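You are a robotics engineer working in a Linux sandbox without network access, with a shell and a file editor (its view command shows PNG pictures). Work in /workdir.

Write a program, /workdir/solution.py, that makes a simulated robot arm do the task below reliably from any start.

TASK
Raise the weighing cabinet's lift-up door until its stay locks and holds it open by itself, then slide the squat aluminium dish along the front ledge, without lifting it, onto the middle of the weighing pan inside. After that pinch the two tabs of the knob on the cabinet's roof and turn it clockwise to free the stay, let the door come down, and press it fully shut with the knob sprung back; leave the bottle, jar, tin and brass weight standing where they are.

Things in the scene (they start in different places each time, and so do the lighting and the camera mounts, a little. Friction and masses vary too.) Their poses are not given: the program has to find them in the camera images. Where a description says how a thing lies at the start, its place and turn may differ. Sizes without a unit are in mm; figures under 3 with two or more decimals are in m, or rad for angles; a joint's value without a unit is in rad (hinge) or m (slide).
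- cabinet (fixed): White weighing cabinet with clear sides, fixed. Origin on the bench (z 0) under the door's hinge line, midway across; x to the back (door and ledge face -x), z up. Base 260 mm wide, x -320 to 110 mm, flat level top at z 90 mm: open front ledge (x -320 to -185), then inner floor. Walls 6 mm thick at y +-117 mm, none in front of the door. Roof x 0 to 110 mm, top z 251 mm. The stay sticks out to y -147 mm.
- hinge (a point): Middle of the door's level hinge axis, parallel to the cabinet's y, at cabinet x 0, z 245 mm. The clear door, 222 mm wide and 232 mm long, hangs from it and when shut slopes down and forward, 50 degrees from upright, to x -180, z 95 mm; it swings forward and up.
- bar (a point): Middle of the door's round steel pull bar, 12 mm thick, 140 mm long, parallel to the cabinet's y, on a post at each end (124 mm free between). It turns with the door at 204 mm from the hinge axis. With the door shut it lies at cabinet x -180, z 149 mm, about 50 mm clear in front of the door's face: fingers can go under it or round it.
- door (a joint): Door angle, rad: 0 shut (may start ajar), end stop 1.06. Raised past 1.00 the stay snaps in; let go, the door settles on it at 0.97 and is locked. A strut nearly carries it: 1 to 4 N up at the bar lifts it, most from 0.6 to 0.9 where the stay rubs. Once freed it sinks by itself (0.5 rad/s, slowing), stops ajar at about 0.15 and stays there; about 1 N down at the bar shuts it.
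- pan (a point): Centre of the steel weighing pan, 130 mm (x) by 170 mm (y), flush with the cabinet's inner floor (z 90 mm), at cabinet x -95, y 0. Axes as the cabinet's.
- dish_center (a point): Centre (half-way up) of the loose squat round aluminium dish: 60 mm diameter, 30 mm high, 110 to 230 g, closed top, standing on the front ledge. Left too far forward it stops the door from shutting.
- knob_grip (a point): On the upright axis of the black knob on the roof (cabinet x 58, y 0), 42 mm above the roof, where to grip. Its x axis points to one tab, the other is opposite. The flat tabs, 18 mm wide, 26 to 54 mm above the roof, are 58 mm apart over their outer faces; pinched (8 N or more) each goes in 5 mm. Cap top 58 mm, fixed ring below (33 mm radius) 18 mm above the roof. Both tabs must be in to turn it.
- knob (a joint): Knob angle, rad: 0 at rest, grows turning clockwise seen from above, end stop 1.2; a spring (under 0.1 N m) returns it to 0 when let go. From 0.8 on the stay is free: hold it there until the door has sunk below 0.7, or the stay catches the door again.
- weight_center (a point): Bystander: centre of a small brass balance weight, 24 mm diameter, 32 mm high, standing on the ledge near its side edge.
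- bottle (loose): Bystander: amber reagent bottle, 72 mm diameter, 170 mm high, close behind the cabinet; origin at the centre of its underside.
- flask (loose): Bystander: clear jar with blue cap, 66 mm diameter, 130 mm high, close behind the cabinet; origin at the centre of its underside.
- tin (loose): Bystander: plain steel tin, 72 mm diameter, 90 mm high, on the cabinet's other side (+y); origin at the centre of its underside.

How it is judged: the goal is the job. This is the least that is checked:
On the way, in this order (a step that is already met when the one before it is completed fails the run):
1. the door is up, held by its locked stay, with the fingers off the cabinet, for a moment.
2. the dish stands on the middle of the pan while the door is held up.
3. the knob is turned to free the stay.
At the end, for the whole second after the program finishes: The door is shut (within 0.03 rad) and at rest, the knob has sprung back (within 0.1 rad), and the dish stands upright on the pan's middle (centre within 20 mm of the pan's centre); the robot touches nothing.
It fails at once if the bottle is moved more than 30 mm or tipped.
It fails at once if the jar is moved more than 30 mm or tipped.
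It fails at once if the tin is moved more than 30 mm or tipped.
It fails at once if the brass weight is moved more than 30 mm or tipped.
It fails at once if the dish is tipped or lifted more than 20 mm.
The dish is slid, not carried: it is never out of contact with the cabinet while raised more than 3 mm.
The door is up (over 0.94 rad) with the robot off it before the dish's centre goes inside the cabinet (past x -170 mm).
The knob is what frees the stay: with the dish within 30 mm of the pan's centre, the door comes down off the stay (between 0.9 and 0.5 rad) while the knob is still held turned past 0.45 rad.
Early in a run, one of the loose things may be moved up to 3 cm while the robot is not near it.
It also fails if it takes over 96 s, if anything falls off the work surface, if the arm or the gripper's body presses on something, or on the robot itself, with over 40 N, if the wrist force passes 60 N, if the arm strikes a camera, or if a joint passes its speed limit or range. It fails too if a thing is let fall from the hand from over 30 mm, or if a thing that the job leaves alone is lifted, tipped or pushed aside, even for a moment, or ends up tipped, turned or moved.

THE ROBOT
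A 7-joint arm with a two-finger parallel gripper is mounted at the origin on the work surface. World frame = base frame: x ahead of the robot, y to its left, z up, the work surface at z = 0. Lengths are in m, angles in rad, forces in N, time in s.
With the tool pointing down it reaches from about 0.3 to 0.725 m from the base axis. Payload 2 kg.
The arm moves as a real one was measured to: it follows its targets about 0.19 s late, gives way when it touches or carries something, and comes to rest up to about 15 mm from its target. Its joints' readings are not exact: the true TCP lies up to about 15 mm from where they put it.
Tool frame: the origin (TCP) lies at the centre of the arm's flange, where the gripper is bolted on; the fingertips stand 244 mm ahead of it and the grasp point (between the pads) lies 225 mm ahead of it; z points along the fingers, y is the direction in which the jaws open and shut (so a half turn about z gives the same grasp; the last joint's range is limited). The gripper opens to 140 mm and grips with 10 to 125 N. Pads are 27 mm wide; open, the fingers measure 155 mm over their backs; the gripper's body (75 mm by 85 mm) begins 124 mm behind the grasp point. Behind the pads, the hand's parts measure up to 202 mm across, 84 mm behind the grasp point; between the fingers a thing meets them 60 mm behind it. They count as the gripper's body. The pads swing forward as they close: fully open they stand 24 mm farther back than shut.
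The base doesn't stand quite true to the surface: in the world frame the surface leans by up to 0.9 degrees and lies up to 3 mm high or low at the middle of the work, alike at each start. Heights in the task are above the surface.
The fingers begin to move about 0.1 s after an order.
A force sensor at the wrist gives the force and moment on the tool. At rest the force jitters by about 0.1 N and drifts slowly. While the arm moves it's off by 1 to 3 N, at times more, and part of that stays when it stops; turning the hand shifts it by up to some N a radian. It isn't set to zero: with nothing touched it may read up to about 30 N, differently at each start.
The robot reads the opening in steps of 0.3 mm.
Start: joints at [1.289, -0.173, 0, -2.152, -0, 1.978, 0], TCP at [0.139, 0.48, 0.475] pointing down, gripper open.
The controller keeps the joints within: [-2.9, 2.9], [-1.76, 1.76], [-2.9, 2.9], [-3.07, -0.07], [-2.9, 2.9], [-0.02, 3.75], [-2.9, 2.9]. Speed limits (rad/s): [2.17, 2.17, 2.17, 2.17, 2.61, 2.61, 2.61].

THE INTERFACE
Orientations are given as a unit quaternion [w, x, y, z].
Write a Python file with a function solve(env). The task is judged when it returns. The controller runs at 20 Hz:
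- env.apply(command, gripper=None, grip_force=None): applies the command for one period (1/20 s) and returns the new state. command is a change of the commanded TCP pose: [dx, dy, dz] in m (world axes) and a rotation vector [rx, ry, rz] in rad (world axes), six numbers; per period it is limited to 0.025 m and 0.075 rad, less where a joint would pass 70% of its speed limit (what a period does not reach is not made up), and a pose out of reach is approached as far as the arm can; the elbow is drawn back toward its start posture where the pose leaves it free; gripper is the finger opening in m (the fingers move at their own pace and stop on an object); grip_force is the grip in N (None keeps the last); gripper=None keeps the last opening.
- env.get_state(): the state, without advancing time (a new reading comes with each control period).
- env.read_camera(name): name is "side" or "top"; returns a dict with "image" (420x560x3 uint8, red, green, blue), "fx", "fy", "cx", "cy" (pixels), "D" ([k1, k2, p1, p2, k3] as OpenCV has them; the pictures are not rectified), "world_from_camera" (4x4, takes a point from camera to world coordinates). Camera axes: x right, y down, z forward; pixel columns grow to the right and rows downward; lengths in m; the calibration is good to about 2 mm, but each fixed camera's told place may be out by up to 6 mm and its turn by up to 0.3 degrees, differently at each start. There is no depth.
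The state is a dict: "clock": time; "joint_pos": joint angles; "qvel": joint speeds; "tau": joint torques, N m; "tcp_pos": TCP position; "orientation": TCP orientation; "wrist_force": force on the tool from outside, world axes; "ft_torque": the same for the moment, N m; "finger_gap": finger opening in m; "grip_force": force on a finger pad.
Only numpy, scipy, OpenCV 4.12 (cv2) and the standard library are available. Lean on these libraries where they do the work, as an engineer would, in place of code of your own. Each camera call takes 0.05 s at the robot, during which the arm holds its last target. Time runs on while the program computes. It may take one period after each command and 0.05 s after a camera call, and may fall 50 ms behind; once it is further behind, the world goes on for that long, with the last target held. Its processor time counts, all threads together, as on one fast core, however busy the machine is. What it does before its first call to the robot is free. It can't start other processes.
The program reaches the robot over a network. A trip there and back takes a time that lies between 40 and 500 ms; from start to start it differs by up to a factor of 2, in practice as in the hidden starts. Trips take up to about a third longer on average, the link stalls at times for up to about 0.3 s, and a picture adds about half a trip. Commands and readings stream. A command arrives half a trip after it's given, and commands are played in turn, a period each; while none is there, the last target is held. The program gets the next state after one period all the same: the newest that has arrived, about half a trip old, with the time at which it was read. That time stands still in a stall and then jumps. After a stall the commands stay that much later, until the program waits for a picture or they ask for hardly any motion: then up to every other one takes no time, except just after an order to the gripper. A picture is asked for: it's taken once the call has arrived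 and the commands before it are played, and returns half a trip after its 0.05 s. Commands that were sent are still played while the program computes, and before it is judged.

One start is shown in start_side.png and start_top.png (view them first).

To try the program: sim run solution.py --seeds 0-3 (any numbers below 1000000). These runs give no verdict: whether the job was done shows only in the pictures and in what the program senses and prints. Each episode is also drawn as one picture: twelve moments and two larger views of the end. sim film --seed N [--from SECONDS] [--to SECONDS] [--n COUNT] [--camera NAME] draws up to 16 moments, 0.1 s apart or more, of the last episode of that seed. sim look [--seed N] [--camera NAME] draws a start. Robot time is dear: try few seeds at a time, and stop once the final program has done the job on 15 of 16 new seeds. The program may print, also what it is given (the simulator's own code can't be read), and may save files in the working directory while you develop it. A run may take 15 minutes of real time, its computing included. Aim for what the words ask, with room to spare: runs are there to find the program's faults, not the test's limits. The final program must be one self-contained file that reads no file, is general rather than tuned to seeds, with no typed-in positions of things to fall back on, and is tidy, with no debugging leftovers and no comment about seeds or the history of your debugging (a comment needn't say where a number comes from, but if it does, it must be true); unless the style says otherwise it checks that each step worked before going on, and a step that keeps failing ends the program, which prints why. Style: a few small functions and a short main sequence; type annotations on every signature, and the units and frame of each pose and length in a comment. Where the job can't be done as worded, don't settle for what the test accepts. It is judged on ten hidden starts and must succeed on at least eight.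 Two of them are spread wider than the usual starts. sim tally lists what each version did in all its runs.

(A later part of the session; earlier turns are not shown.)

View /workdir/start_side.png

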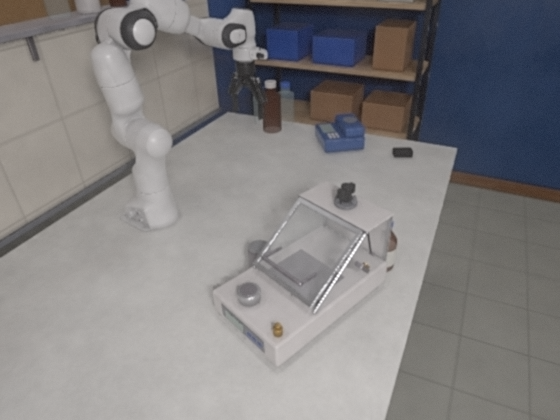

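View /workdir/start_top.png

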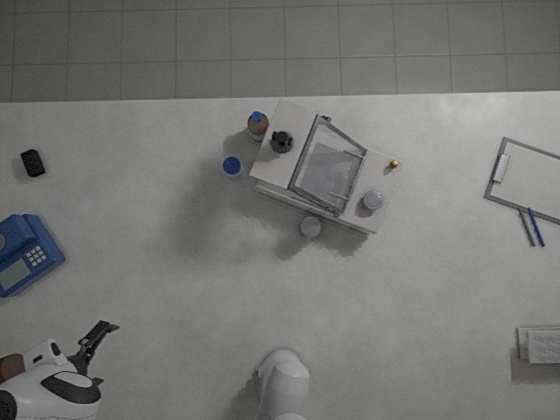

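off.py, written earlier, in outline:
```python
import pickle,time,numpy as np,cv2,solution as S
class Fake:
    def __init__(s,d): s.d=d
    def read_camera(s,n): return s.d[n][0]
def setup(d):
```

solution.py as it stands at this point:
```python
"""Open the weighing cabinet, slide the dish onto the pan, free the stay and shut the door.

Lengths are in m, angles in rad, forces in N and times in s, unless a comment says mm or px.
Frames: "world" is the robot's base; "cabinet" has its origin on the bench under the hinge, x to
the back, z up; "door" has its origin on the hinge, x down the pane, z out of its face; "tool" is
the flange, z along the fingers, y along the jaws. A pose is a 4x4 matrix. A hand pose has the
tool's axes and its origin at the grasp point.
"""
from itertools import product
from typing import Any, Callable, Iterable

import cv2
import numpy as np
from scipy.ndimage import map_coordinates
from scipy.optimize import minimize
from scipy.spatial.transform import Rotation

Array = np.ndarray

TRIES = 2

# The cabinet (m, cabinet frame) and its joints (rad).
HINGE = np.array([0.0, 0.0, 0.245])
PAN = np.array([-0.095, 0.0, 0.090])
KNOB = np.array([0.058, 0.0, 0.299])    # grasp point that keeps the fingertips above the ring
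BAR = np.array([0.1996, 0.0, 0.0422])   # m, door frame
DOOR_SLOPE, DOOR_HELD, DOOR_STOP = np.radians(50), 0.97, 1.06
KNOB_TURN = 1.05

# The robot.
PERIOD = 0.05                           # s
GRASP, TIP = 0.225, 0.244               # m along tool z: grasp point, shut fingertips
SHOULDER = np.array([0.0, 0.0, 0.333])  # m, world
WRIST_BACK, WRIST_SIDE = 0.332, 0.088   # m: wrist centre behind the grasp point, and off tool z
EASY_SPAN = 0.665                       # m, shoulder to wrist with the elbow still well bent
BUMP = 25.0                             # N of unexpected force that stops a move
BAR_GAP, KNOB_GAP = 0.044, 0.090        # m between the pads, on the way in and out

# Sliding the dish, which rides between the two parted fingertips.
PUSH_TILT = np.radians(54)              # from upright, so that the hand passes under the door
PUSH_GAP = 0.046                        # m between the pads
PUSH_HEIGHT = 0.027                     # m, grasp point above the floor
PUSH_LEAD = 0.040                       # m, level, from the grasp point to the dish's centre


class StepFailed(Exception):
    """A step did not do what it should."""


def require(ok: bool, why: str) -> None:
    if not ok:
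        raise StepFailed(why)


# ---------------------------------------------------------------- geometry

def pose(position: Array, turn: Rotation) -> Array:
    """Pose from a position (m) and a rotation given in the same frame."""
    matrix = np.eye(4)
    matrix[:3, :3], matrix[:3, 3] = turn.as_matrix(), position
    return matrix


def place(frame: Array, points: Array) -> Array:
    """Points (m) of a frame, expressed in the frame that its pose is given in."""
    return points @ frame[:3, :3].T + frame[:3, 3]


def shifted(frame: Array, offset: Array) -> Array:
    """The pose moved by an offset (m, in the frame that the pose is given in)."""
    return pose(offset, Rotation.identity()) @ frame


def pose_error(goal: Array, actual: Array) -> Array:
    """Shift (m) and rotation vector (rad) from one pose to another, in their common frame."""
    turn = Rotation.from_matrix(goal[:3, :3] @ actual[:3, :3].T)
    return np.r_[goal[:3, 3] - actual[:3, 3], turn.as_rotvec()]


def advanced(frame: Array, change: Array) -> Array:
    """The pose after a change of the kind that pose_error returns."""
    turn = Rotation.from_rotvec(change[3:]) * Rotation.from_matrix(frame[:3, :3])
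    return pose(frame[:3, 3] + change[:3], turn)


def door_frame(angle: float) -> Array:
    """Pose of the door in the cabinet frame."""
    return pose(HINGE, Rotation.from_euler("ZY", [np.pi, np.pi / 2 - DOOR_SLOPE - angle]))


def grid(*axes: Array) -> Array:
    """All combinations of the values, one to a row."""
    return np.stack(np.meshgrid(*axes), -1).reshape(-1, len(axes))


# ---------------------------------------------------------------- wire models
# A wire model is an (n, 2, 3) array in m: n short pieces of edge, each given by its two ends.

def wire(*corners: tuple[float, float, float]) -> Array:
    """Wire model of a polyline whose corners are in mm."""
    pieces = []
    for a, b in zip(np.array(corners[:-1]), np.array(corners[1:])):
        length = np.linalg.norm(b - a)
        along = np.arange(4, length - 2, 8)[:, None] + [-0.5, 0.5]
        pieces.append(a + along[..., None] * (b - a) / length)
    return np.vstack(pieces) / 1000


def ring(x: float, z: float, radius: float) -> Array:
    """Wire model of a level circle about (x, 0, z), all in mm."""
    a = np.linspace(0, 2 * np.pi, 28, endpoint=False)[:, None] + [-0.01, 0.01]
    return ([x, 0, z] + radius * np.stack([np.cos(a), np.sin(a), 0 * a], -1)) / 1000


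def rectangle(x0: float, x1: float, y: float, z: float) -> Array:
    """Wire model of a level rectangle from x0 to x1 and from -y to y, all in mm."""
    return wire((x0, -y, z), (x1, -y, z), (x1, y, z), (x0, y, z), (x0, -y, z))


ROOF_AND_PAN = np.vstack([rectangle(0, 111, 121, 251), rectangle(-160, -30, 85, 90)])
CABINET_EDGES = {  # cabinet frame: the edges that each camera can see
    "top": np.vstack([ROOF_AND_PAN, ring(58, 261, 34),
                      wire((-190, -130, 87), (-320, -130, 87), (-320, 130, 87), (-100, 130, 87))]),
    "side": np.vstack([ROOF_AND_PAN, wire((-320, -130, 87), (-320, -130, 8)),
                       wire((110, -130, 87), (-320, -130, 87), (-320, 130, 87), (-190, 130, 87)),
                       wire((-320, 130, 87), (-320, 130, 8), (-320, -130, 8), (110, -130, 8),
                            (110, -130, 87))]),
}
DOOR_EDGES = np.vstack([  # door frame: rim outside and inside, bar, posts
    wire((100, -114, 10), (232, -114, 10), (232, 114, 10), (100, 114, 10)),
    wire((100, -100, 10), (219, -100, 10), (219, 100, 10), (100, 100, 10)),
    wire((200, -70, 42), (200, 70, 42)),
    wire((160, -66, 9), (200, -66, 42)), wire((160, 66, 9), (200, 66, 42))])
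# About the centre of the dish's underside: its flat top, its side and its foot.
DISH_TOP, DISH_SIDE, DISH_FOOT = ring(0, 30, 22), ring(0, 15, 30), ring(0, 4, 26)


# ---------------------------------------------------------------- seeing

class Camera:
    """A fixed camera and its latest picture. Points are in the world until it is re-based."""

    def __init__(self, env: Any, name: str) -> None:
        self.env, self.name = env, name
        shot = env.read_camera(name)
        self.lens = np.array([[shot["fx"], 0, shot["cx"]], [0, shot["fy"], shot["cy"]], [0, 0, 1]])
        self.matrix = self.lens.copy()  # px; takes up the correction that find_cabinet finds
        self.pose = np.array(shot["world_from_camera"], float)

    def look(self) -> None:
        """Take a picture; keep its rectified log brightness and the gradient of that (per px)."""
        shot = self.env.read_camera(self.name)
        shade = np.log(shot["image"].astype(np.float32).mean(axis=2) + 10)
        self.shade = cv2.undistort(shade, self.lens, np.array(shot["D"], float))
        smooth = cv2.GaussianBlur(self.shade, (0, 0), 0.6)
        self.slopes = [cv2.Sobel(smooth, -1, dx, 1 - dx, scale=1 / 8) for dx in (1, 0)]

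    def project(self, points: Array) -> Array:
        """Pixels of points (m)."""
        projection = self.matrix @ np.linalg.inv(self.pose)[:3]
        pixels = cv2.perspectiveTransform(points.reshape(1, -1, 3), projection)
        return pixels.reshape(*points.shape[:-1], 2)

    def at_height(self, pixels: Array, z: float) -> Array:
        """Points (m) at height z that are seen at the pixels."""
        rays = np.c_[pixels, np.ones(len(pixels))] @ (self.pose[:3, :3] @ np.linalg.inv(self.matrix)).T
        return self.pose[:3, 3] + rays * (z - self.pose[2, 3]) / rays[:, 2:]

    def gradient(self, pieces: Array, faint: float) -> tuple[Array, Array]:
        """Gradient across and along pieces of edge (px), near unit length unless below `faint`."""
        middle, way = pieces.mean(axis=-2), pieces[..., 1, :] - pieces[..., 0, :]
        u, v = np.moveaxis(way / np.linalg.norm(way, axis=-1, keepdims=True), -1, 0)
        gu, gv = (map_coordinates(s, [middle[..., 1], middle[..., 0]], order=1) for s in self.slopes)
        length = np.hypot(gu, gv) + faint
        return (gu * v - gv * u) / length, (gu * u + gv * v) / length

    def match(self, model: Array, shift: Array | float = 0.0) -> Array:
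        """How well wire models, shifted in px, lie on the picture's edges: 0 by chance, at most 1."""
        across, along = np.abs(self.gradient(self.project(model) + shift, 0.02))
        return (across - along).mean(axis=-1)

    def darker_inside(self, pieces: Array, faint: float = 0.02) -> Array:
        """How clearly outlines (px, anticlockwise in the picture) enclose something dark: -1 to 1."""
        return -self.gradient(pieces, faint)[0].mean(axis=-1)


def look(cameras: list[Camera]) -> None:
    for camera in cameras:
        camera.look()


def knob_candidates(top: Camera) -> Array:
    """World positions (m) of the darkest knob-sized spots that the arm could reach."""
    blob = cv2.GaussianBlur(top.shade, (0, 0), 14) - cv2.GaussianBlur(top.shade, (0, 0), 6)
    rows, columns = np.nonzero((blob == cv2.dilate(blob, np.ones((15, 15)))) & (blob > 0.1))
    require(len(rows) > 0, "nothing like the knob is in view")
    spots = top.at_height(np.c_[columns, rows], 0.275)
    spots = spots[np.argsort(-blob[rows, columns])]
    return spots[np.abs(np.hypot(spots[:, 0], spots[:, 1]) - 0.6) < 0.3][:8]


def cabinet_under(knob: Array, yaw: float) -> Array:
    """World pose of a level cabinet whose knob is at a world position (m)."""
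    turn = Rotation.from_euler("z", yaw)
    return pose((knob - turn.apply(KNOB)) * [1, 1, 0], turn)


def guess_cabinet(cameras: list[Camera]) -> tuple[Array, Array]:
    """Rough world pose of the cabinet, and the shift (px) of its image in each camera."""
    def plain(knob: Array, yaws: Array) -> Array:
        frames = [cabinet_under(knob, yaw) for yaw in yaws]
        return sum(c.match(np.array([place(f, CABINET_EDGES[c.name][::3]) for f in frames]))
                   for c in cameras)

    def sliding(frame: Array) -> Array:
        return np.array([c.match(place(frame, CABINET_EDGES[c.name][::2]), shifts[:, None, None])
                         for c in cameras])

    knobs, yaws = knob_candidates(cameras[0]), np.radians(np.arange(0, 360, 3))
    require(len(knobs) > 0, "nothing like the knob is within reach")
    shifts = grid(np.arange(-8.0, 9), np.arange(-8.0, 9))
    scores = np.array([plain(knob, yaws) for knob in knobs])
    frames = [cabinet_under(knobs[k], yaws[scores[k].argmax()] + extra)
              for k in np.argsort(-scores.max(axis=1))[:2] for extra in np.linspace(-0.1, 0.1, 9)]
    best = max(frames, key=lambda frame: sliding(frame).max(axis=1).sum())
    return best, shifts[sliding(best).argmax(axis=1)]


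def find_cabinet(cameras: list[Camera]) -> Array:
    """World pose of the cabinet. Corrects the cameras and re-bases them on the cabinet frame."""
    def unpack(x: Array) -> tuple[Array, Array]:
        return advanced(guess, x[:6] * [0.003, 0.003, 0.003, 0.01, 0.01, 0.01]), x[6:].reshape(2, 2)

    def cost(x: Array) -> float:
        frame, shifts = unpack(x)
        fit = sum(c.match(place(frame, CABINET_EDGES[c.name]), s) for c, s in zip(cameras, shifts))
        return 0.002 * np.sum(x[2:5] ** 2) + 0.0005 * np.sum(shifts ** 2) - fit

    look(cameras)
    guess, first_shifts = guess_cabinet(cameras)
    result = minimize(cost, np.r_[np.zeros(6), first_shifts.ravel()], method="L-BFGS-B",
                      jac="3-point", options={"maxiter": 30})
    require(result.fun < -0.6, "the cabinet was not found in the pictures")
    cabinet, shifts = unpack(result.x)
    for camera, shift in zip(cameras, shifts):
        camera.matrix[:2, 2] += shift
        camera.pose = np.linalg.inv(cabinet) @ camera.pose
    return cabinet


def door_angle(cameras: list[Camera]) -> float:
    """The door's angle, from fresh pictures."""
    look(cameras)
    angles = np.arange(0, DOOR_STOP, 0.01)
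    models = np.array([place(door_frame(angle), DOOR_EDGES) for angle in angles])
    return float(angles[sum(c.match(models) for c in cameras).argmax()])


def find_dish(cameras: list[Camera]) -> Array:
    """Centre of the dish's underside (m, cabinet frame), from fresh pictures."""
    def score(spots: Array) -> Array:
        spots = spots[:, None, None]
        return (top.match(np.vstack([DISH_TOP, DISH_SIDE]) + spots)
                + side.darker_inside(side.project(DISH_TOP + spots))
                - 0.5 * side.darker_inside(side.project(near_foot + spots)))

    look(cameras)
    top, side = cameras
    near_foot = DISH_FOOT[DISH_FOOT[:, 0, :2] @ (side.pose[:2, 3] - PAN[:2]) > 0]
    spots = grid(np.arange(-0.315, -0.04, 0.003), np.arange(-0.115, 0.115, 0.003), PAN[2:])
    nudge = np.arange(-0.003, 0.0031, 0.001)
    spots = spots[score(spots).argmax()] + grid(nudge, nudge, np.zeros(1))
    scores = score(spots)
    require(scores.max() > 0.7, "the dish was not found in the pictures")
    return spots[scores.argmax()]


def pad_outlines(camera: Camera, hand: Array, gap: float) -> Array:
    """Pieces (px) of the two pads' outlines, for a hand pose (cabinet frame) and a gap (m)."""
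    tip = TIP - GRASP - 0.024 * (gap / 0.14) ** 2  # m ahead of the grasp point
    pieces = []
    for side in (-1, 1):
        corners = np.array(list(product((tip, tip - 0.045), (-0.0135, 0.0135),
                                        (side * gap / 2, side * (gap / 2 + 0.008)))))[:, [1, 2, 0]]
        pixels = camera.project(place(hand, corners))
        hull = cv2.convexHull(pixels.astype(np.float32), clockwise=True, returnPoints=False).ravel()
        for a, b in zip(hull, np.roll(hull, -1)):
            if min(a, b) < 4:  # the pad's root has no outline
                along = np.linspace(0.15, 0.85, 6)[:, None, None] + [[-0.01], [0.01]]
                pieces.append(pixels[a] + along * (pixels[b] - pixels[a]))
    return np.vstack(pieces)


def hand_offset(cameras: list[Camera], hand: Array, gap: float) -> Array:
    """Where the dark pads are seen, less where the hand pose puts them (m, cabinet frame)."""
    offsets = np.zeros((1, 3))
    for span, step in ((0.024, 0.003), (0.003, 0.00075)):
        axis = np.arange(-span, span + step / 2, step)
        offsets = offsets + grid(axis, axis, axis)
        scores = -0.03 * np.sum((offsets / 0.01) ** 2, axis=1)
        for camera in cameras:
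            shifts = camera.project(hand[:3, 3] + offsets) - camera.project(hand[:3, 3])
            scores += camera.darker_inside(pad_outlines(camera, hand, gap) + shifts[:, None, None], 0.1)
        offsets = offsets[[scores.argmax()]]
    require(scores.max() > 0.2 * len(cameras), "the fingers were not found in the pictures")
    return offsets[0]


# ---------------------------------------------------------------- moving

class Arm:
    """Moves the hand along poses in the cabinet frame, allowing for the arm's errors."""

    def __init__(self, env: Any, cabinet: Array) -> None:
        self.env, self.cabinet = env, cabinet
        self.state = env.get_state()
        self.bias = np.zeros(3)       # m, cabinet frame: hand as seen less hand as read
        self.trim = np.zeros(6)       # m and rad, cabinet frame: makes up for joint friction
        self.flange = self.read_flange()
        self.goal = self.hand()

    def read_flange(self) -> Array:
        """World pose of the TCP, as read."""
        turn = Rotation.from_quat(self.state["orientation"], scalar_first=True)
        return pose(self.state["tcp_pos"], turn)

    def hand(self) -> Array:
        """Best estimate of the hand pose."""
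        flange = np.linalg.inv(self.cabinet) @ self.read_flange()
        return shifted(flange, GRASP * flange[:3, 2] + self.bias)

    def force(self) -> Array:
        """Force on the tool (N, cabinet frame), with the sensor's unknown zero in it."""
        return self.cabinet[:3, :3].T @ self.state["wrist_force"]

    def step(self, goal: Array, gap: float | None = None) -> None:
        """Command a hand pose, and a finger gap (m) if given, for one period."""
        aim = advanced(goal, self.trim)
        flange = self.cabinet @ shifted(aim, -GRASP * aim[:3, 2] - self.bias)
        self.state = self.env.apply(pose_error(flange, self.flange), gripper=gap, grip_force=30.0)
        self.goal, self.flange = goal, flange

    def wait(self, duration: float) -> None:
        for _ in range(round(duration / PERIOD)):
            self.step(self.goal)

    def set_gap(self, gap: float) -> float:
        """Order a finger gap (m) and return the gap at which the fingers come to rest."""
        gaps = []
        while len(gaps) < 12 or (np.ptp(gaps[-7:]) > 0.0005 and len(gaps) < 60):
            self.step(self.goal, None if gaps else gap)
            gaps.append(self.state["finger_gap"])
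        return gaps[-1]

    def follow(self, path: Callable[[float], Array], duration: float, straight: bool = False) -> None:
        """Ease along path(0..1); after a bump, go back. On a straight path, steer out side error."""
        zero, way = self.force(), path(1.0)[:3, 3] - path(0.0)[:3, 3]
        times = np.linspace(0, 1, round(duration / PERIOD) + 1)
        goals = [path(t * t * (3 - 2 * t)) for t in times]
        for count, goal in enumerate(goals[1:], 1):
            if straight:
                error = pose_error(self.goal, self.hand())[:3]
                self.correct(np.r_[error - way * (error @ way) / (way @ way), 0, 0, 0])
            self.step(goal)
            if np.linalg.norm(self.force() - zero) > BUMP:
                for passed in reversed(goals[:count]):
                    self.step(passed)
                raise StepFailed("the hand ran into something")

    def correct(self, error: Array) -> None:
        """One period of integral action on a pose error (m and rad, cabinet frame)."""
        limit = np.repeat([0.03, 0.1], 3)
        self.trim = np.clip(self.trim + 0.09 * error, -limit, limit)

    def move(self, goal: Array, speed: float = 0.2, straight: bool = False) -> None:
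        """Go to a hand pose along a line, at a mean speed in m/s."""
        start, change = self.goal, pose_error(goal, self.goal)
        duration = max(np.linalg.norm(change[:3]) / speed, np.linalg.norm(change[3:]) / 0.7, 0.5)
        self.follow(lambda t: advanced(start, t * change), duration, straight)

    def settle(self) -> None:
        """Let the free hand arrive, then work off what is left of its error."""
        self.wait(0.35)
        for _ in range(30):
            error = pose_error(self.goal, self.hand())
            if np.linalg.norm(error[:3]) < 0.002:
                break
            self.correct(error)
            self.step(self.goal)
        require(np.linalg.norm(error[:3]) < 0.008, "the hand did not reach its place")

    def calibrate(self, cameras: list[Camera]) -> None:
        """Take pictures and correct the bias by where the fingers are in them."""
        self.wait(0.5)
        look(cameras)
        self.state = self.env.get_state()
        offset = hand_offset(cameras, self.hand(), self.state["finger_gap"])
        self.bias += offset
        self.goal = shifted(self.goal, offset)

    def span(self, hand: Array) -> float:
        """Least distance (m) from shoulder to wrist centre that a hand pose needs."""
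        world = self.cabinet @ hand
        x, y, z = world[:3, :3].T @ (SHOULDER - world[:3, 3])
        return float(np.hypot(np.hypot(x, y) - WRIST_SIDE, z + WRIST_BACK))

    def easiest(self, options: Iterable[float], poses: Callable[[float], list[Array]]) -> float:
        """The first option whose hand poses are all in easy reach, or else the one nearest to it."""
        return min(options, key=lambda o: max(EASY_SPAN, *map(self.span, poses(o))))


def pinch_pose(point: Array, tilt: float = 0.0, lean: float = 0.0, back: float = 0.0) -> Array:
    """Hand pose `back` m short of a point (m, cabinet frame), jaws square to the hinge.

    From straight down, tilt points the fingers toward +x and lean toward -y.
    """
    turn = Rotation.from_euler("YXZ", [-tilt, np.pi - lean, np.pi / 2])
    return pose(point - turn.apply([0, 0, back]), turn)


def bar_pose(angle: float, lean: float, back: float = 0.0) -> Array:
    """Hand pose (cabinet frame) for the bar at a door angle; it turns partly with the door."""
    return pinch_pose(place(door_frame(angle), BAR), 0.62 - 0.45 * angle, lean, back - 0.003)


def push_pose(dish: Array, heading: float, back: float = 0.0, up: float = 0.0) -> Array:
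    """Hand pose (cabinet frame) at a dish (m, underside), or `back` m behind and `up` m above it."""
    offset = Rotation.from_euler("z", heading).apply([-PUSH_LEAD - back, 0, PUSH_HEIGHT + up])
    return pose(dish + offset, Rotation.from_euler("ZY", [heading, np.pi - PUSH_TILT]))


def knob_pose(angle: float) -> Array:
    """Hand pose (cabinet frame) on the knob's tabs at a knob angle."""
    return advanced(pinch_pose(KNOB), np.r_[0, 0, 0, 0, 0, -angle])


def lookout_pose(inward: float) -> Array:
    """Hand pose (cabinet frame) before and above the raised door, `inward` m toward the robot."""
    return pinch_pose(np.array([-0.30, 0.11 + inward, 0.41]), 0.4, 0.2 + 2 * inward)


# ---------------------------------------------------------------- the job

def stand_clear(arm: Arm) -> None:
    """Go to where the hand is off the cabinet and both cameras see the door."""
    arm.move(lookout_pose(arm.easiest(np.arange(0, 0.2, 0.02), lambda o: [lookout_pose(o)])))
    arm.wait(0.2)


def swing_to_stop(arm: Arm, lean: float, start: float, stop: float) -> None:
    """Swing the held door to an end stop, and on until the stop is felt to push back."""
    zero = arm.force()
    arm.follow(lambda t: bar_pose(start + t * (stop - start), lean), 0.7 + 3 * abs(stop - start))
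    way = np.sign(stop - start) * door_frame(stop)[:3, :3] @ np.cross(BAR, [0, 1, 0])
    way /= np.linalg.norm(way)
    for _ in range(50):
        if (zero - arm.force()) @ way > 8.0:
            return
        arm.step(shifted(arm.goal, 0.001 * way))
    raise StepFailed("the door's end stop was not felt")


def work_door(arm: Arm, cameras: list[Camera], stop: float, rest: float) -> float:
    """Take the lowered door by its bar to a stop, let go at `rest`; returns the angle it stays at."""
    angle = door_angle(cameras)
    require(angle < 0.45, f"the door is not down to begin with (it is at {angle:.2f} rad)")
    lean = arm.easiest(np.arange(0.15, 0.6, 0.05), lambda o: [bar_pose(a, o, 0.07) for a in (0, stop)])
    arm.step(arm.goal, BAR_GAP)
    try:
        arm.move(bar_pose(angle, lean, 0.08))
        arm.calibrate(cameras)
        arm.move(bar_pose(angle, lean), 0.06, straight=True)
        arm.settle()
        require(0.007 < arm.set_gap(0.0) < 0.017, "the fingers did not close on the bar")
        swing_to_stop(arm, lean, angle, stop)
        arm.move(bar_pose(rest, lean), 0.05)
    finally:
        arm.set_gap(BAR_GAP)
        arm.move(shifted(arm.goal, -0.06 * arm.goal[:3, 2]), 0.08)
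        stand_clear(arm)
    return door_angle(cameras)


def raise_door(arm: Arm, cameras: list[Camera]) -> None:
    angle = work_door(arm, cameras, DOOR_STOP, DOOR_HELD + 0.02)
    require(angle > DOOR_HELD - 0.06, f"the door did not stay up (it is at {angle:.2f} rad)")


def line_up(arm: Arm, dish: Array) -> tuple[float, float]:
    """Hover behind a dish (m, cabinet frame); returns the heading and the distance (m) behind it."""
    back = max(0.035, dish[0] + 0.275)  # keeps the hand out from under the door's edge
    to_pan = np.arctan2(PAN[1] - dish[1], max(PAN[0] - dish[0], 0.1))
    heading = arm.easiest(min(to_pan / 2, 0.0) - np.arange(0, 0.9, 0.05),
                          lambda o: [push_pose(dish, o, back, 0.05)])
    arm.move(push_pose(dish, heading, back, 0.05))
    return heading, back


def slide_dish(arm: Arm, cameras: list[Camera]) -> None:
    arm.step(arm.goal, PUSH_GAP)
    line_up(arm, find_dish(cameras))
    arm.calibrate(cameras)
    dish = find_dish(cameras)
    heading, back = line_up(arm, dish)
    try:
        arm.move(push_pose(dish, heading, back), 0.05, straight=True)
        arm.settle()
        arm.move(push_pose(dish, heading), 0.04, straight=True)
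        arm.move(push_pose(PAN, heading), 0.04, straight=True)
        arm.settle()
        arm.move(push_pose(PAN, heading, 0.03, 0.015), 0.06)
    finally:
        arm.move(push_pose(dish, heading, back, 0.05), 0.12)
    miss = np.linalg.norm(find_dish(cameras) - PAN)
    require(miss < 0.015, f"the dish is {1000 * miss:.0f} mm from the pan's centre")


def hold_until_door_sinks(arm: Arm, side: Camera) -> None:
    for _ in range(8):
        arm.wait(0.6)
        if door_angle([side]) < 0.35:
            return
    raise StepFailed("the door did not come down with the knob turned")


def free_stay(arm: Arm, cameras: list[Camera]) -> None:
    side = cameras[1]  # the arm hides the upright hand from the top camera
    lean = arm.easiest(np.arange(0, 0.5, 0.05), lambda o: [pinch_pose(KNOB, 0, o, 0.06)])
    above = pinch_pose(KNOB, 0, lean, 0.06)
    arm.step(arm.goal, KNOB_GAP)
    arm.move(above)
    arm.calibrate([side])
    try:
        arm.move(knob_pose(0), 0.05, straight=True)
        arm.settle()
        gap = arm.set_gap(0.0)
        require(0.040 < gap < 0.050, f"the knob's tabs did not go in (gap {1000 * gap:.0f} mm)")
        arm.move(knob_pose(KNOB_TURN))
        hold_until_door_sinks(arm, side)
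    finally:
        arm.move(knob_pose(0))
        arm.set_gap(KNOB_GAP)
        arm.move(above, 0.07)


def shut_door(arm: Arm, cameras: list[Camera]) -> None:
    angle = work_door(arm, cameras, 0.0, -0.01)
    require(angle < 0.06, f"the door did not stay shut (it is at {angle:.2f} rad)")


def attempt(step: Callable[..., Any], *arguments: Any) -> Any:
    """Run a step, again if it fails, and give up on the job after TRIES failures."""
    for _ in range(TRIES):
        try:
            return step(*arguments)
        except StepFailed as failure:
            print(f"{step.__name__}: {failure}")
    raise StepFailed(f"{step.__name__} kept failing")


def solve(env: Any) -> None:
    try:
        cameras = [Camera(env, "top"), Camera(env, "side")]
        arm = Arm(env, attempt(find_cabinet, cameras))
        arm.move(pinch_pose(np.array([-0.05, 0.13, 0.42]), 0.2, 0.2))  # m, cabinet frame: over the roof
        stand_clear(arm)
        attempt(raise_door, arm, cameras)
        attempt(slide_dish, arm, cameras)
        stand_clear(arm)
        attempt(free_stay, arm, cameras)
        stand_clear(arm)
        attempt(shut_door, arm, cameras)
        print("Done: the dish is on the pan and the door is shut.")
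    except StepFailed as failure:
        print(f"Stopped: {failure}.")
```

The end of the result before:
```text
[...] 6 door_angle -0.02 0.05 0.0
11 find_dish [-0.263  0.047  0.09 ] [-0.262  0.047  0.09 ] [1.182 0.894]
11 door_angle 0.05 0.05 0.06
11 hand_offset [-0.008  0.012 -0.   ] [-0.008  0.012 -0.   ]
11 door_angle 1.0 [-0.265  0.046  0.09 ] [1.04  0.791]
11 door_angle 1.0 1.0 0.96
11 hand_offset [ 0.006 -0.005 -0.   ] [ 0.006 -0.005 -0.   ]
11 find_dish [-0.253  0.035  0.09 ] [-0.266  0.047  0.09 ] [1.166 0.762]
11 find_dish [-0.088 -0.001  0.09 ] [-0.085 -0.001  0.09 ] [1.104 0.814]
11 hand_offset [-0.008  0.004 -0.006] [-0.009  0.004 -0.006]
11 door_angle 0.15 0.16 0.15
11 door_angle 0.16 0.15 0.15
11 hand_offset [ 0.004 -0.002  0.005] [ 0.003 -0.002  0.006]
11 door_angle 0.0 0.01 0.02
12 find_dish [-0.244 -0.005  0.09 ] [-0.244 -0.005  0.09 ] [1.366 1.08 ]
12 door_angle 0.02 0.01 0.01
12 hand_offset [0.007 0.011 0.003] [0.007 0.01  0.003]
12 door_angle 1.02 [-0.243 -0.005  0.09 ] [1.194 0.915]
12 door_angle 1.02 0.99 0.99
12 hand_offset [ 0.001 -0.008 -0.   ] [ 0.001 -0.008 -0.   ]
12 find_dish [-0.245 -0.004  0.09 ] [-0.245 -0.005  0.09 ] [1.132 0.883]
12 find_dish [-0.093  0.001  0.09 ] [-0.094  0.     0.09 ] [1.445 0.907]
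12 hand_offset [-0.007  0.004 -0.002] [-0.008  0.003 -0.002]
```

```bash
cd /workdir; cat > t11.py <<'E'
from off import *
def full(c):
    top,side=c;nf=S.DISH_FOOT[S.DISH_FOOT[:,0,:2]@(side.pose[:2,3]-S.PAN[:2])>0]
    G=S.grid(np.arange(-0.315,-0.04,.003),np.arange(-.115,.115,.003),S.PAN[2:]);P=G[:,None,None]
    F=np.array([top.match(S.DISH_TOP+P),top.match(S.DISH_SIDE+P),side.darker_inside(side.project(S.DISH_TOP+P)),-side.darker_inside(side.project(nf+P)),side.match(S.DISH_TOP+P),side.match(nf+P)])
    s=np.array([.5,.5,1,.5,0,0])@F
    k=s.argmax();j=np.where(np.linalg.norm(G-G[k],axis=1)>.012,s,-9).argmax();return G[k,:2],F[:,k].round(2),G[j,:2],F[:,j].round(2),F,G,k
ALL=[]
for s in(1,3,6,11,12):
    log,pics,ev=pickle.load(open(f'data/r{s}.pkl','rb'))
    last=lambda k:{n:[[p[1] for p in pics[:k] if p[0]==n][-1]] for n in('top','side')}
    e,c,T=setup(last(4))
    for n,k,i,v,a in ev:
        e.d=last(k)
        if n=='find_dish' or (n=='door_angle' and v>.8): S.look(c);r=full(c);print(s,n,*r[:4]);ALL.append(r[4:])
for w in([.5,.5,1,.5,0,0],[.75,.75,1,.5,0,0],[1,1,1,.5,0,0],[.5,.5,.5,.5,.5,0],[.7,.7,.5,.3,.5,.3],[.5,.5,1,1,0,0]):
    m=[]
    for F,G,k in ALL:
        s=np.array(w)@F;d=np.linalg.norm(G-G[k],axis=1);m.append(1-s[d>.012].max()/s[d<.007].max())
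    print(w,np.sort(m)[:5],np.mean(m))
KP=np.array([S.PAN,S.KNOB,[-.18,0,.149],[-.26,0,.09]])
ims=[]
for s in range(16):
    d=pickle.load(open(f'data/s{s}.pkl','rb'));o=[];dd=[]
    for i in range(3):
        e,c,T=setup({n:[d[n][i]] for n in('top','side')});o.append([x.project(KP) for x in c]);dd.append(S.find_dish(c)[:2]*1000)
        if s==14 and i<2: ims.append(np.hstack([tile(x,d,[S.CABINET_EDGES[x.name],S.DISH_TOP+np.r_[dd[-1]/1000,.09]],[-.1,0,.12],105,4) for x in c]))
    print(s,np.ptp(o,axis=0).max(-1).ravel().round(1),np.array(dd).round().tolist())
cv2.imwrite('pics/z.png',np.vstack(ims))
E
python3 t11.py
```

View /workdir/pics/z.png

```text
1 find_dish [-0.258  0.005] [0.45 0.36 0.69 0.57 0.51 0.23] [-0.267  0.014] [0.25 0.47 0.48 0.15 0.24 0.41]
1 door_angle [-0.261  0.005] [0.28 0.2  0.61 0.58 0.4  0.25] [-0.3   -0.043] [ 0.09 -0.06  0.52  0.37  0.12  0.22]
1 find_dish [-0.261  0.005] [0.25 0.19 0.66 0.56 0.45 0.25] [-0.282  0.101] [0.17 0.05 0.65 0.64 0.38 0.26]
1 find_dish [-0.093 -0.004] [0.48 0.5  0.67 0.69 0.45 0.41] [-0.084  0.005] [0.26 0.36 0.47 0.72 0.25 0.52]
3 find_dish [-0.249  0.044] [0.51 0.21 0.67 0.64 0.51 0.51] [-0.051 -0.112] [0.2  0.32 0.43 0.35 0.11 0.01]
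3 door_angle [-0.249  0.044] [0.26 0.14 0.7  0.62 0.55 0.5 ] [-0.198  0.107] [0.14 0.05 0.53 0.23 0.15 0.01]
3 find_dish [-0.249  0.044] [0.24 0.14 0.67 0.67 0.47 0.56] [-0.198  0.107] [0.19 0.1  0.5  0.28 0.11 0.11]
3 find_dish [-0.093 -0.001] [0.41 0.68 0.63 0.61 0.36 0.46] [-0.081  0.005] [0.34 0.21 0.24 0.76 0.34 0.58]
6 find_dish [-0.24  0.02] [0.2  0.4  0.79 0.52 0.68 0.36] [-0.24   0.032] [0.47 0.32 0.56 0.28 0.3  0.32]
6 door_angle [-0.24  0.02] [0.1  0.28 0.81 0.51 0.69 0.34] [-0.243  0.032] [0.19 0.13 0.55 0.2  0.28 0.28]
6 find_dish [-0.24   0.023] [0.21 0.19 0.79 0.54 0.64 0.41] [-0.252  0.026] [ 0.21  0.2   0.64 -0.07  0.42  0.34]
6 find_dish [-0.096 -0.004] [0.26 0.6  0.7  0.76 0.49 0.68] [-0.087  0.005] [0.35 0.28 0.14 0.74 0.28 0.63]
11 find_dish [-0.261  0.047] [0.25 0.25 0.62 0.61 0.36 0.39] [-0.273  0.05 ] [0.28 0.21 0.6  0.1  0.34 0.33]
11 door_angle [-0.267  0.044] [-0.15  0.34  0.68  0.53  0.42  0.37] [-0.258  0.053] [0.06 0.05 0.48 0.52 0.2  0.16]
11 find_dish [-0.267  0.047] [0.04 0.35 0.65 0.65 0.34 0.59] [-0.255  0.044] [0.36 0.21 0.45 0.06 0.2  0.17]
11 find_dish [-0.084 -0.001] [0.45 0.52 0.27 0.7  0.29 0.43] [-0.096 -0.004] [0.32 0.36 0.19 0.56 0.04 0.39]
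12 find_dish [-0.246 -0.007] [0.28 0.33 0.79 0.55 0.62 0.27] [-0.243  0.005] [0.17 0.14 0.62 0.61 0.31 0.38]
12 door_angle [-0.243 -0.007] [0.22 0.07 0.77 0.56 0.58 0.26] [-0.126  0.104] [0.08 0.06 0.57 0.55 0.18 0.21]
12 find_dish [-0.243 -0.004] [ 0.21 -0.03  0.75  0.58  0.54  0.32] [-0.126  0.104] [0.07 0.03 0.56 0.56 0.17 0.22]
12 find_dish [-0.096 -0.001] [0.25 0.7  0.59 0.76 0.34 0.6 ] [-0.297  0.041] [0.1  0.03 0.67 0.35 0.35 0.21]
[0.5, 0.5, 1, 0.5, 0, 0] [0.074 0.185 0.209 0.22  0.234] 0.29970687934412116
[0.75, 0.75, 1, 0.5, 0, 0] [0.112 0.134 0.17  0.223 0.229] 0.29737427448784925
[1, 1, 1, 0.5, 0, 0] [0.101 0.103 0.143 0.206 0.213] 0.29088870192754906
[0.5, 0.5, 0.5, 0.5, 0.5, 0] [0.109 0.252 0.261 0.262 0.271] 0.33989214471172524
[0.7, 0.7, 0.5, 0.3, 0.5, 0.3] [0.156 0.156 0.171 0.19  0.235] 0.29853831413142895
[0.5, 0.5, 1, 1, 0, 0] [0.033 0.156 0.183 0.195 0.199] 0.29288598456548465
0 [0.2 0.3 0.4 0.4 0.2 0.2 0.1 0.1] [[-263.0, 18.0], [-263.0, 17.0], [-263.0, 18.0]]
1 [0.2 0.3 0.3 0.4 0.7 0.4 0.7 1. ] [[-259.0, 5.0], [-259.0, 5.0], [-265.0, 4.0]]
2 [0.1 0.2 0.1 0.1 0.2 0.3 0.1 0.1] [[-269.0, 80.0], [-269.0, 79.0], [-269.0, 79.0]]
3 [0.2 0.1 0.4 0.5 0.2 0.4 0.2 0.2] [[-253.0, 45.0], [-253.0, 45.0], [-254.0, 44.0]]
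4 [0.2 0.2 0.1 0.1 0.1 0.1 0.1 0. ] [[-255.0, -4.0], [-254.0, -4.0], [-255.0, -4.0]]
5 [0.2 0.1 0.2 0.2 0.1 0.2 0.1 0.1] [[-275.0, 2.0], [-274.0, 2.0], [-274.0, 2.0]]
6 [0.9 0.6 0.9 1.  0.1 0.2 0.3 0.3] [[-237.0, 24.0], [-237.0, 25.0], [-239.0, 21.0]]
7 [0.6 0.3 0.8 1.1 1.  0.7 0.8 1. ] [[-244.0, 26.0], [-241.0, 25.0], [-245.0, 25.0]]
8 [0.3 0.3 0.3 0.3 0.1 0.1 0.1 0.2] [[-254.0, -19.0], [-254.0, -18.0], [-254.0, -18.0]]
9 [0.1 0.2 0.2 0.2 0.  0.1 0.1 0.1] [[-241.0, 53.0], [-241.0, 54.0], [-241.0, 54.0]]
10 [0.1 0.2 0.1 0.1 0.1 0.3 0.2 0.2] [[-248.0, 9.0], [-248.0, 9.0], [-248.0, 9.0]]
11 [0.2 0.3 0.3 0.3 0.5 0.9 0.9 0.9] [[-260.0, 47.0], [-262.0, 47.0], [-260.0, 47.0]]
12 [0.  0.1 0.1 0.1 0.1 0.1 0.1 0.1] [[-244.0, -5.0], [-244.0, -5.0], [-244.0, -6.0]]
13 [0.1 0.2 0.2 0.2 0.1 0.2 0.1 0.2] [[-253.0, 9.0], [-253.0, 9.0], [-253.0, 9.0]]
14 [0.1 0.2 0.2 0.1 0.1 0.2 0.1 0. ] [[-255.0, 2.0], [-255.0, 2.0], [-255.0, 3.0]]
15 [0.1 0.2 0.1 0.1 0.3 0.3 0.3 0.3] [[-250.0, 62.0], [-247.0, 62.0], [-250.0, 62.0]]
```

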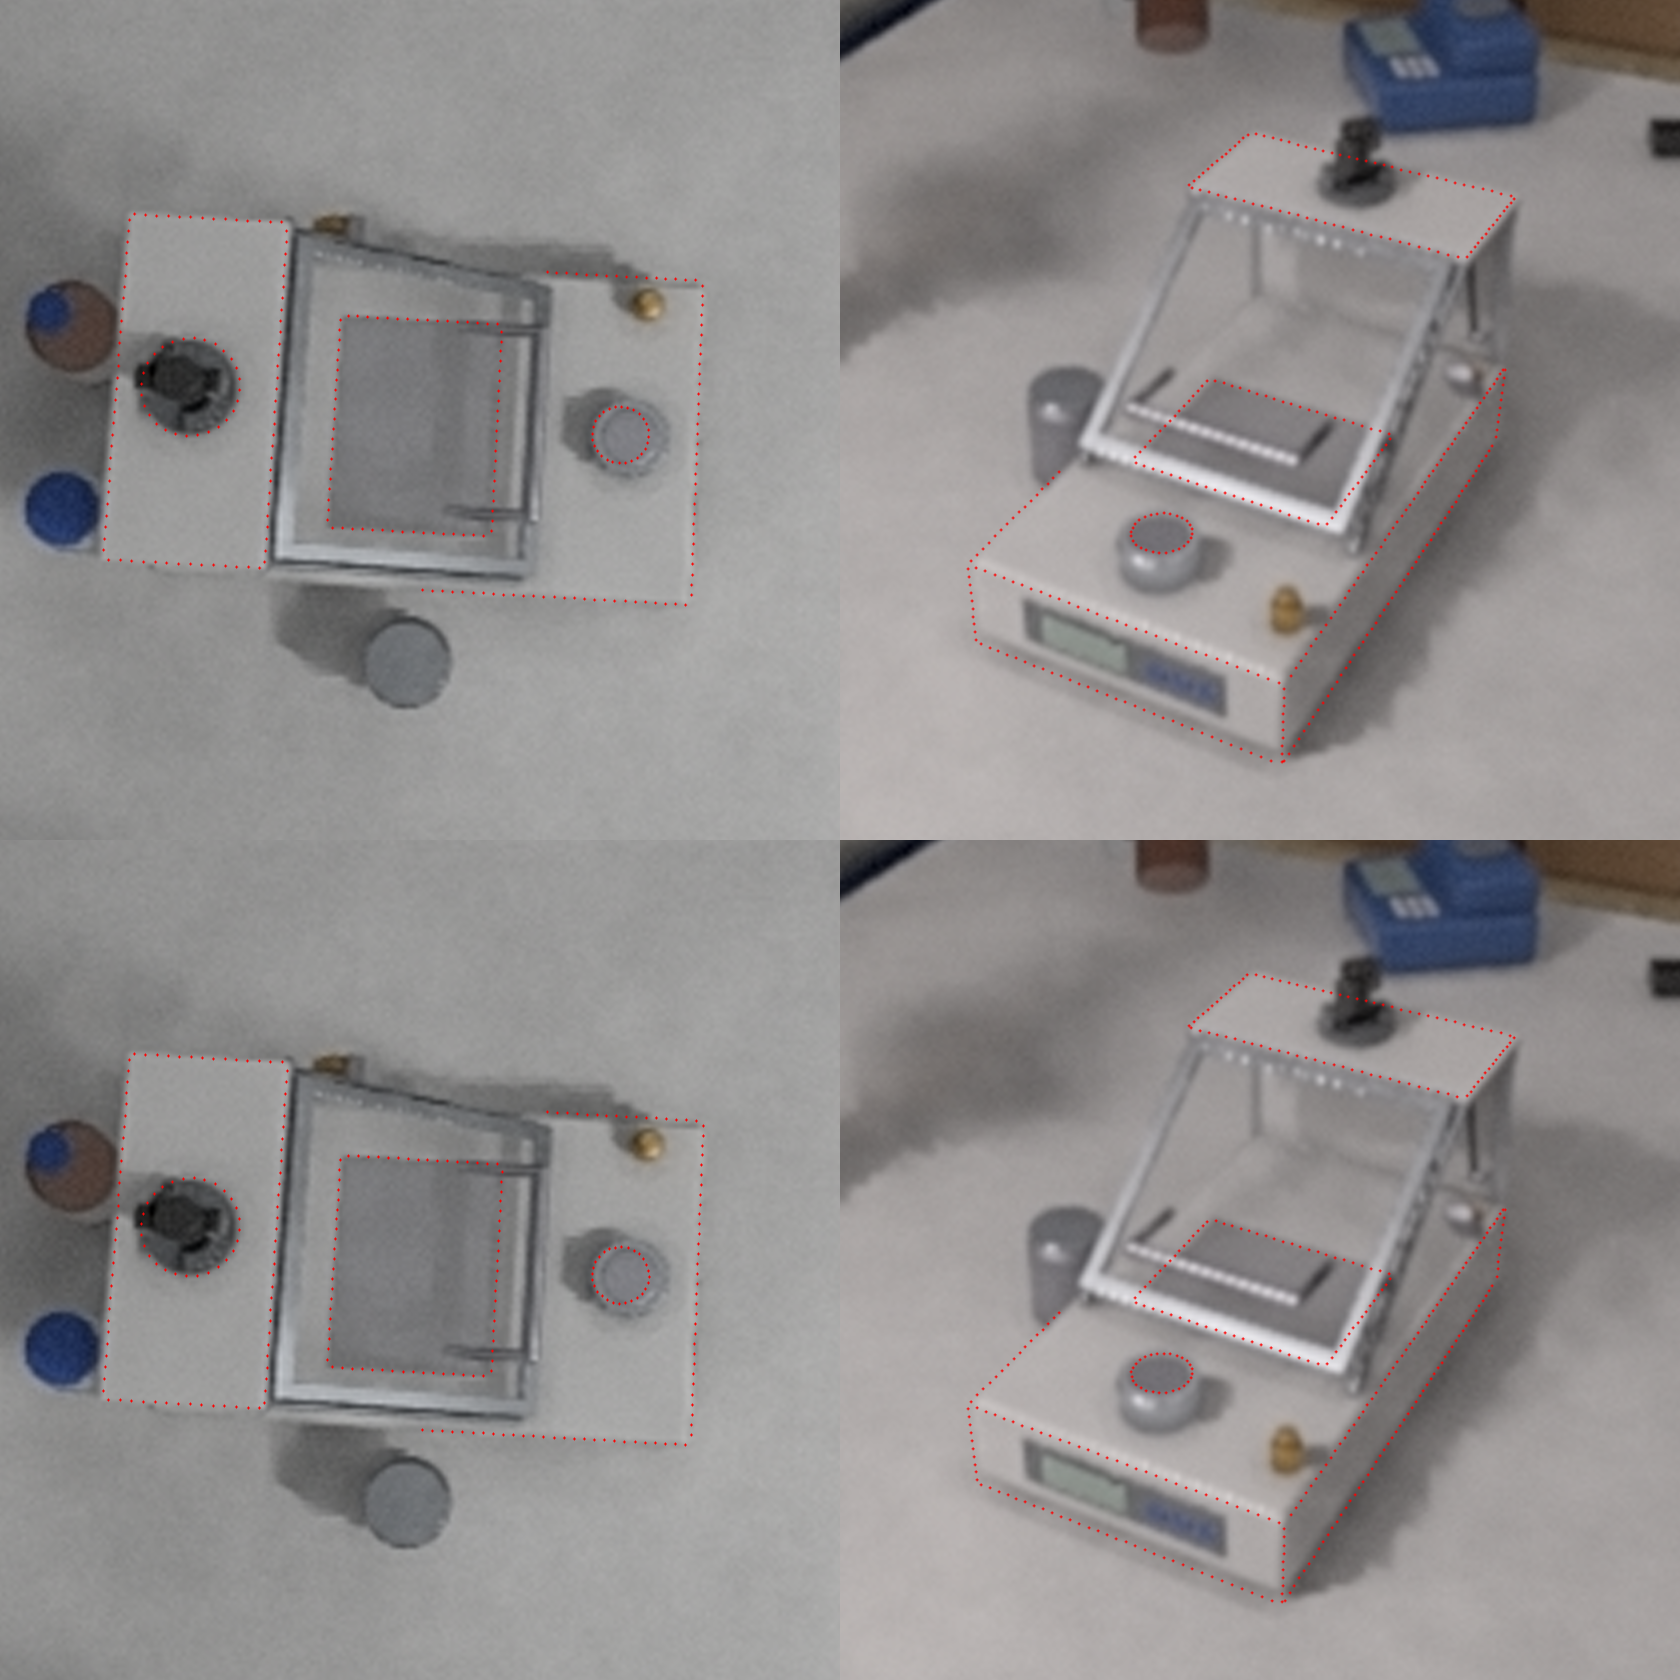

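```bash
cd /workdir; python3 - <<'E'
s=open('solution.py').read()
def rep(a,b):
    global s
    assert a in s,a; s=s.replace(a,b)
rep('''        return (top.match(np.vstack([DISH_TOP, DISH_SIDE]) + spots)
                + side.darker_inside(side.project(DISH_TOP + spots))
                - 0.5 * side.darker_inside(side.project(near_foot + spots)))
''','''        return (top.match(DISH_TOP + spots) + top.match(DISH_SIDE + spots)
                + side.match(DISH_TOP + spots) + side.darker_inside(side.project(DISH_TOP + spots))
                - side.darker_inside(side.project(near_foot + spots)))
''')
rep('scores.max() > 0.7,','scores.max() > 1.3,')
i=s.index('def line_up');j=s.index('def hold_until')
s=s[:i]+'''def slide_dish(arm: Arm, cameras: list[Camera]) -> None:
    dish = find_dish(cameras)           # m, cabinet frame
    back = max(0.035, dish[0] + 0.275)  # m behind it, so as to come down clear of the door's edge
    to_pan = np.arctan2(PAN[1] - dish[1], max(PAN[0] - dish[0], 0.1))
    heading = arm.easiest(min(to_pan / 2, 0.0) - np.arange(0, 0.9, 0.05),
                          lambda o: [push_pose(dish, o, back, 0.06)])
    above = push_pose(dish, heading, back, 0.06)
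    arm.step(arm.goal, PUSH_GAP)
    try:
        arm.move(above)
        arm.calibrate(cameras)
        arm.move(push_pose(dish, heading, back), 0.05, straight=True)
        arm.settle()
        arm.move(push_pose(dish, heading), 0.04, straight=True)
        arm.move(push_pose(PAN, heading), 0.04, straight=True)
        arm.settle()
        arm.move(push_pose(PAN, heading, 0.03, 0.015), 0.06)
    finally:
        arm.move(above, 0.12)
        stand_clear(arm)
    miss = np.linalg.norm(find_dish(cameras) - PAN)
    require(miss < 0.016, f"the dish is {1000 * miss:.0f} mm from the pan's centre")


'''+s[j:]
rep('''    arm.move(above)
    arm.calibrate([side])
    try:
        arm.move(knob_pose(0), 0.05, straight=True)
        arm.settle()
        gap = arm.set_gap(0.0)
        require(0.040 < gap < 0.050, f"the knob's tabs did not go in (gap {1000 * gap:.0f} mm)")
        arm.move(knob_pose(KNOB_TURN))
        hold_until_door_sinks(arm, side)
    finally:
        arm.move(knob_pose(0))
        arm.set_gap(KNOB_GAP)
        arm.move(above, 0.07)
''','''    try:
        arm.move(above)
        arm.calibrate([side])
        arm.move(knob_pose(0), 0.05, straight=True)
        arm.settle()
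        gap = arm.set_gap(0.0)
        require(0.040 < gap < 0.050, f"the knob's tabs did not go in (gap {1000 * gap:.0f} mm)")
        arm.move(knob_pose(KNOB_TURN))
        hold_until_door_sinks(arm, side)
        arm.move(knob_pose(0))
    finally:
        arm.set_gap(KNOB_GAP)
        arm.move(above, 0.07)
        stand_clear(arm)
''')
rep('''        stand_clear(arm)
        attempt(free_stay, arm, cameras)
        stand_clear(arm)
''','''        attempt(free_stay, arm, cameras)
''')
open('solution.py','w').write(s)
E
cat > t12.py <<'E'
import numpy as np,solution as S,kin
from scipy.spatial.transform import Rotation as R
np.set_printoptions(suppress=True,precision=2,linewidth=200)
class Env:
    def __init__(s): s.T=kin.fk(kin.Q0)[-1];s.n=0;s.g=.14;s.q=kin.Q0.copy();s.Q=[];s.sp=[];s.err=[]
    def get_state(s): return dict(tcp_pos=s.T[:3,3],orientation=R.from_matrix(s.T[:3,:3]).as_quat(scalar_first=True),wrist_force=np.zeros(3),finger_gap=s.g)
    def apply(s,c,gripper=None,grip_force=None):
        s.T=S.advanced(s.T,c);s.n+=1
        for _ in range(2):
            F=kin.fk(s.q);J=kin.jac(F);e=S.pose_error(s.T,F[-1]);s.q=s.q+J.T@np.linalg.solve(J@J.T+1e-4*np.eye(6),e)+.01*(np.eye(7)-np.linalg.pinv(J)@J)@(kin.Q0-s.q)
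        s.Q.append(s.q);s.sp.append((s.arm.span(s.arm.goal),s.ph));s.err.append(np.abs(c)/[.025,.025,.025,.075,.075,.075])
        return s.get_state()
S.require=lambda *a:None;S.look=lambda c:None;S.hand_offset=lambda *a:np.zeros(3);S.door_angle=lambda c:.1
def sw(arm,lean,a,b): arm.follow(lambda t:S.bar_pose(a+t*(b-a),lean),.7+3*abs(b-a))
S.swing_to_stop=sw
for x,y,yaw,dx,dy in[(.65,-.1,76,-.28,-.02),(.66,-.13,95,-.28,-.03),(.6,-.13,100,-.28,.08),(.68,.14,56,-.25,0),(.69,.0,45,-.25,0),(.49,0,50,-.28,.08),(.49,.17,45,-.23,.09),(.49,.17,100,-.25,0),(.49,-.13,50,-.25,.05)]:
    e=Env();a=S.Arm(e,S.pose([x,y,0],R.from_euler('z',yaw,degrees=True)));e.arm=a;S.find_dish=lambda c:np.array([dx,dy,.09]);o=[]
    f=a.easiest;a.easiest=lambda *k:(o.append(f(*k)),o[-1])[1]
    e.ph=0;a.move(S.pinch_pose(np.array([-.05,.13,.42]),.2,.2));S.stand_clear(a)
    for e.ph,st in enumerate((S.raise_door,S.slide_dish,S.free_stay,S.shut_door),1): st(a,[0,0])
    sp=np.array(e.sp);Q=np.array(e.Q)
    print((x,y,yaw,dx,dy),'t',e.n/20,'span',np.array([sp[sp[:,1]==k,0].max() for k in range(5)]),'opts',np.array(o)[[0,1,3,5]],'cmd',np.max(e.err).round(2),'\n    ',Q.min(0),Q.max(0),np.abs(np.diff(Q,axis=0)).max(0)*20)
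E
python3 t12.py
```

```text
(0.65, -0.1, 76, -0.28, -0.02) t 51.55 span [0.64 0.64 0.68 0.66 0.64] opts [ 0.    0.2  -0.45  0.05] cmd 0.7 
     [ 0.6  -1.27 -2.08 -2.46 -0.81  1.44 -0.32] [ 2.23 -0.17 -0.   -1.17  0.23  2.39  1.59] [1.53 0.7  1.93 0.71 0.54 0.51 1.  ]
(0.66, -0.13, 95, -0.28, -0.03) t 55.3 span [0.66 0.66 0.72 0.66 0.66] opts [ 0.14  0.5  -0.85  0.05] cmd 0.7 
     [ 0.73 -1.49 -2.1  -2.47 -0.82  1.39 -0.64] [ 2.15 -0.17 -0.   -0.47  0.15  2.41  1.64] [1.34 0.87 0.63 2.94 0.39 1.37 1.  ]
(0.6, -0.13, 100, -0.28, 0.08) t 56.9 span [0.66 0.66 0.67 0.66 0.66] opts [ 0.18  0.45 -0.95  0.  ] cmd 0.7 
     [ 0.71 -1.32 -2.09 -2.5  -0.61  1.37 -0.73] [ 1.85 -0.17 -0.   -1.19  0.29  2.43  1.47] [1.2  0.64 0.87 0.67 0.25 0.47 0.94]
(0.68, 0.14, 56, -0.25, 0) t 48.75 span [0.55 0.55 0.42 0.71 0.42] opts [0.   0.15 0.   0.3 ] cmd 0.73 
     [ 0.14 -0.91 -1.42 -2.56 -0.24  1.45 -0.19] [ 1.29  0.78 -0.   -0.71  1.47  2.76  1.82] [0.99 1.83 1.02 1.09 1.6  1.28 1.02]
(0.69, 0.0, 45, -0.25, 0) t 49.1 span [0.55 0.55 0.42 0.71 0.42] opts [0.   0.15 0.   0.3 ] cmd 0.77 
     [ 0.07 -0.94 -1.88 -2.56 -0.29  1.48 -0.05] [ 1.41  0.74 -0.   -0.79  0.74  2.81  1.79] [1.02 1.29 1.17 1.06 0.77 0.89 1.02]
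(0.49, 0, 50, -0.28, 0.08) t 50.9 span [0.48 0.44 0.39 0.57 0.39] opts [ 0.    0.15 -0.2   0.  ] cmd 0.75 
     [-0.6  -1.46 -1.27 -2.91 -0.47  1.47 -0.05] [ 1.29 -0.1  -0.   -1.79  1.07  2.58  1.87] [0.57 1.1  0.7  0.77 0.56 0.92 1.05]
(0.49, 0.17, 45, -0.23, 0.09) t 50.2 span [0.48 0.42 0.34 0.6  0.34] opts [ 0.    0.15 -0.29  0.  ] cmd 0.77 
     [-2.78 -2.48 -1.08 -3.6  -0.39 -0.85 -1.01] [ 1.29  0.04  1.97 -1.63  1.29  2.82  2.21] [2.25 1.72 4.76 0.98 2.73 1.92 2.21]
(0.49, 0.17, 100, -0.25, 0) t 48.5 span [0.55 0.55 0.66 0.57 0.55] opts [0.   0.15 0.   0.  ] cmd 0.73 
     [ 0.68 -1.22 -2.07 -2.42 -0.37  1.41 -0.47] [ 1.85 -0.11 -0.   -1.31  0.19  2.19  1.35] [1.98 0.85 2.09 0.65 0.58 0.56 1.32]
(0.49, -0.13, 50, -0.25, 0.05) t 49.75 span [0.48 0.49 0.46 0.57 0.46] opts [ 0.    0.15 -0.16  0.  ] cmd 0.75 
     [-0.22 -1.21 -1.93 -2.58 -0.41  1.53 -0.25] [ 1.29 -0.1  -0.   -1.78  0.66  2.42  1.64] [0.68 0.93 0.88 0.63 0.45 0.74 1.05]
```

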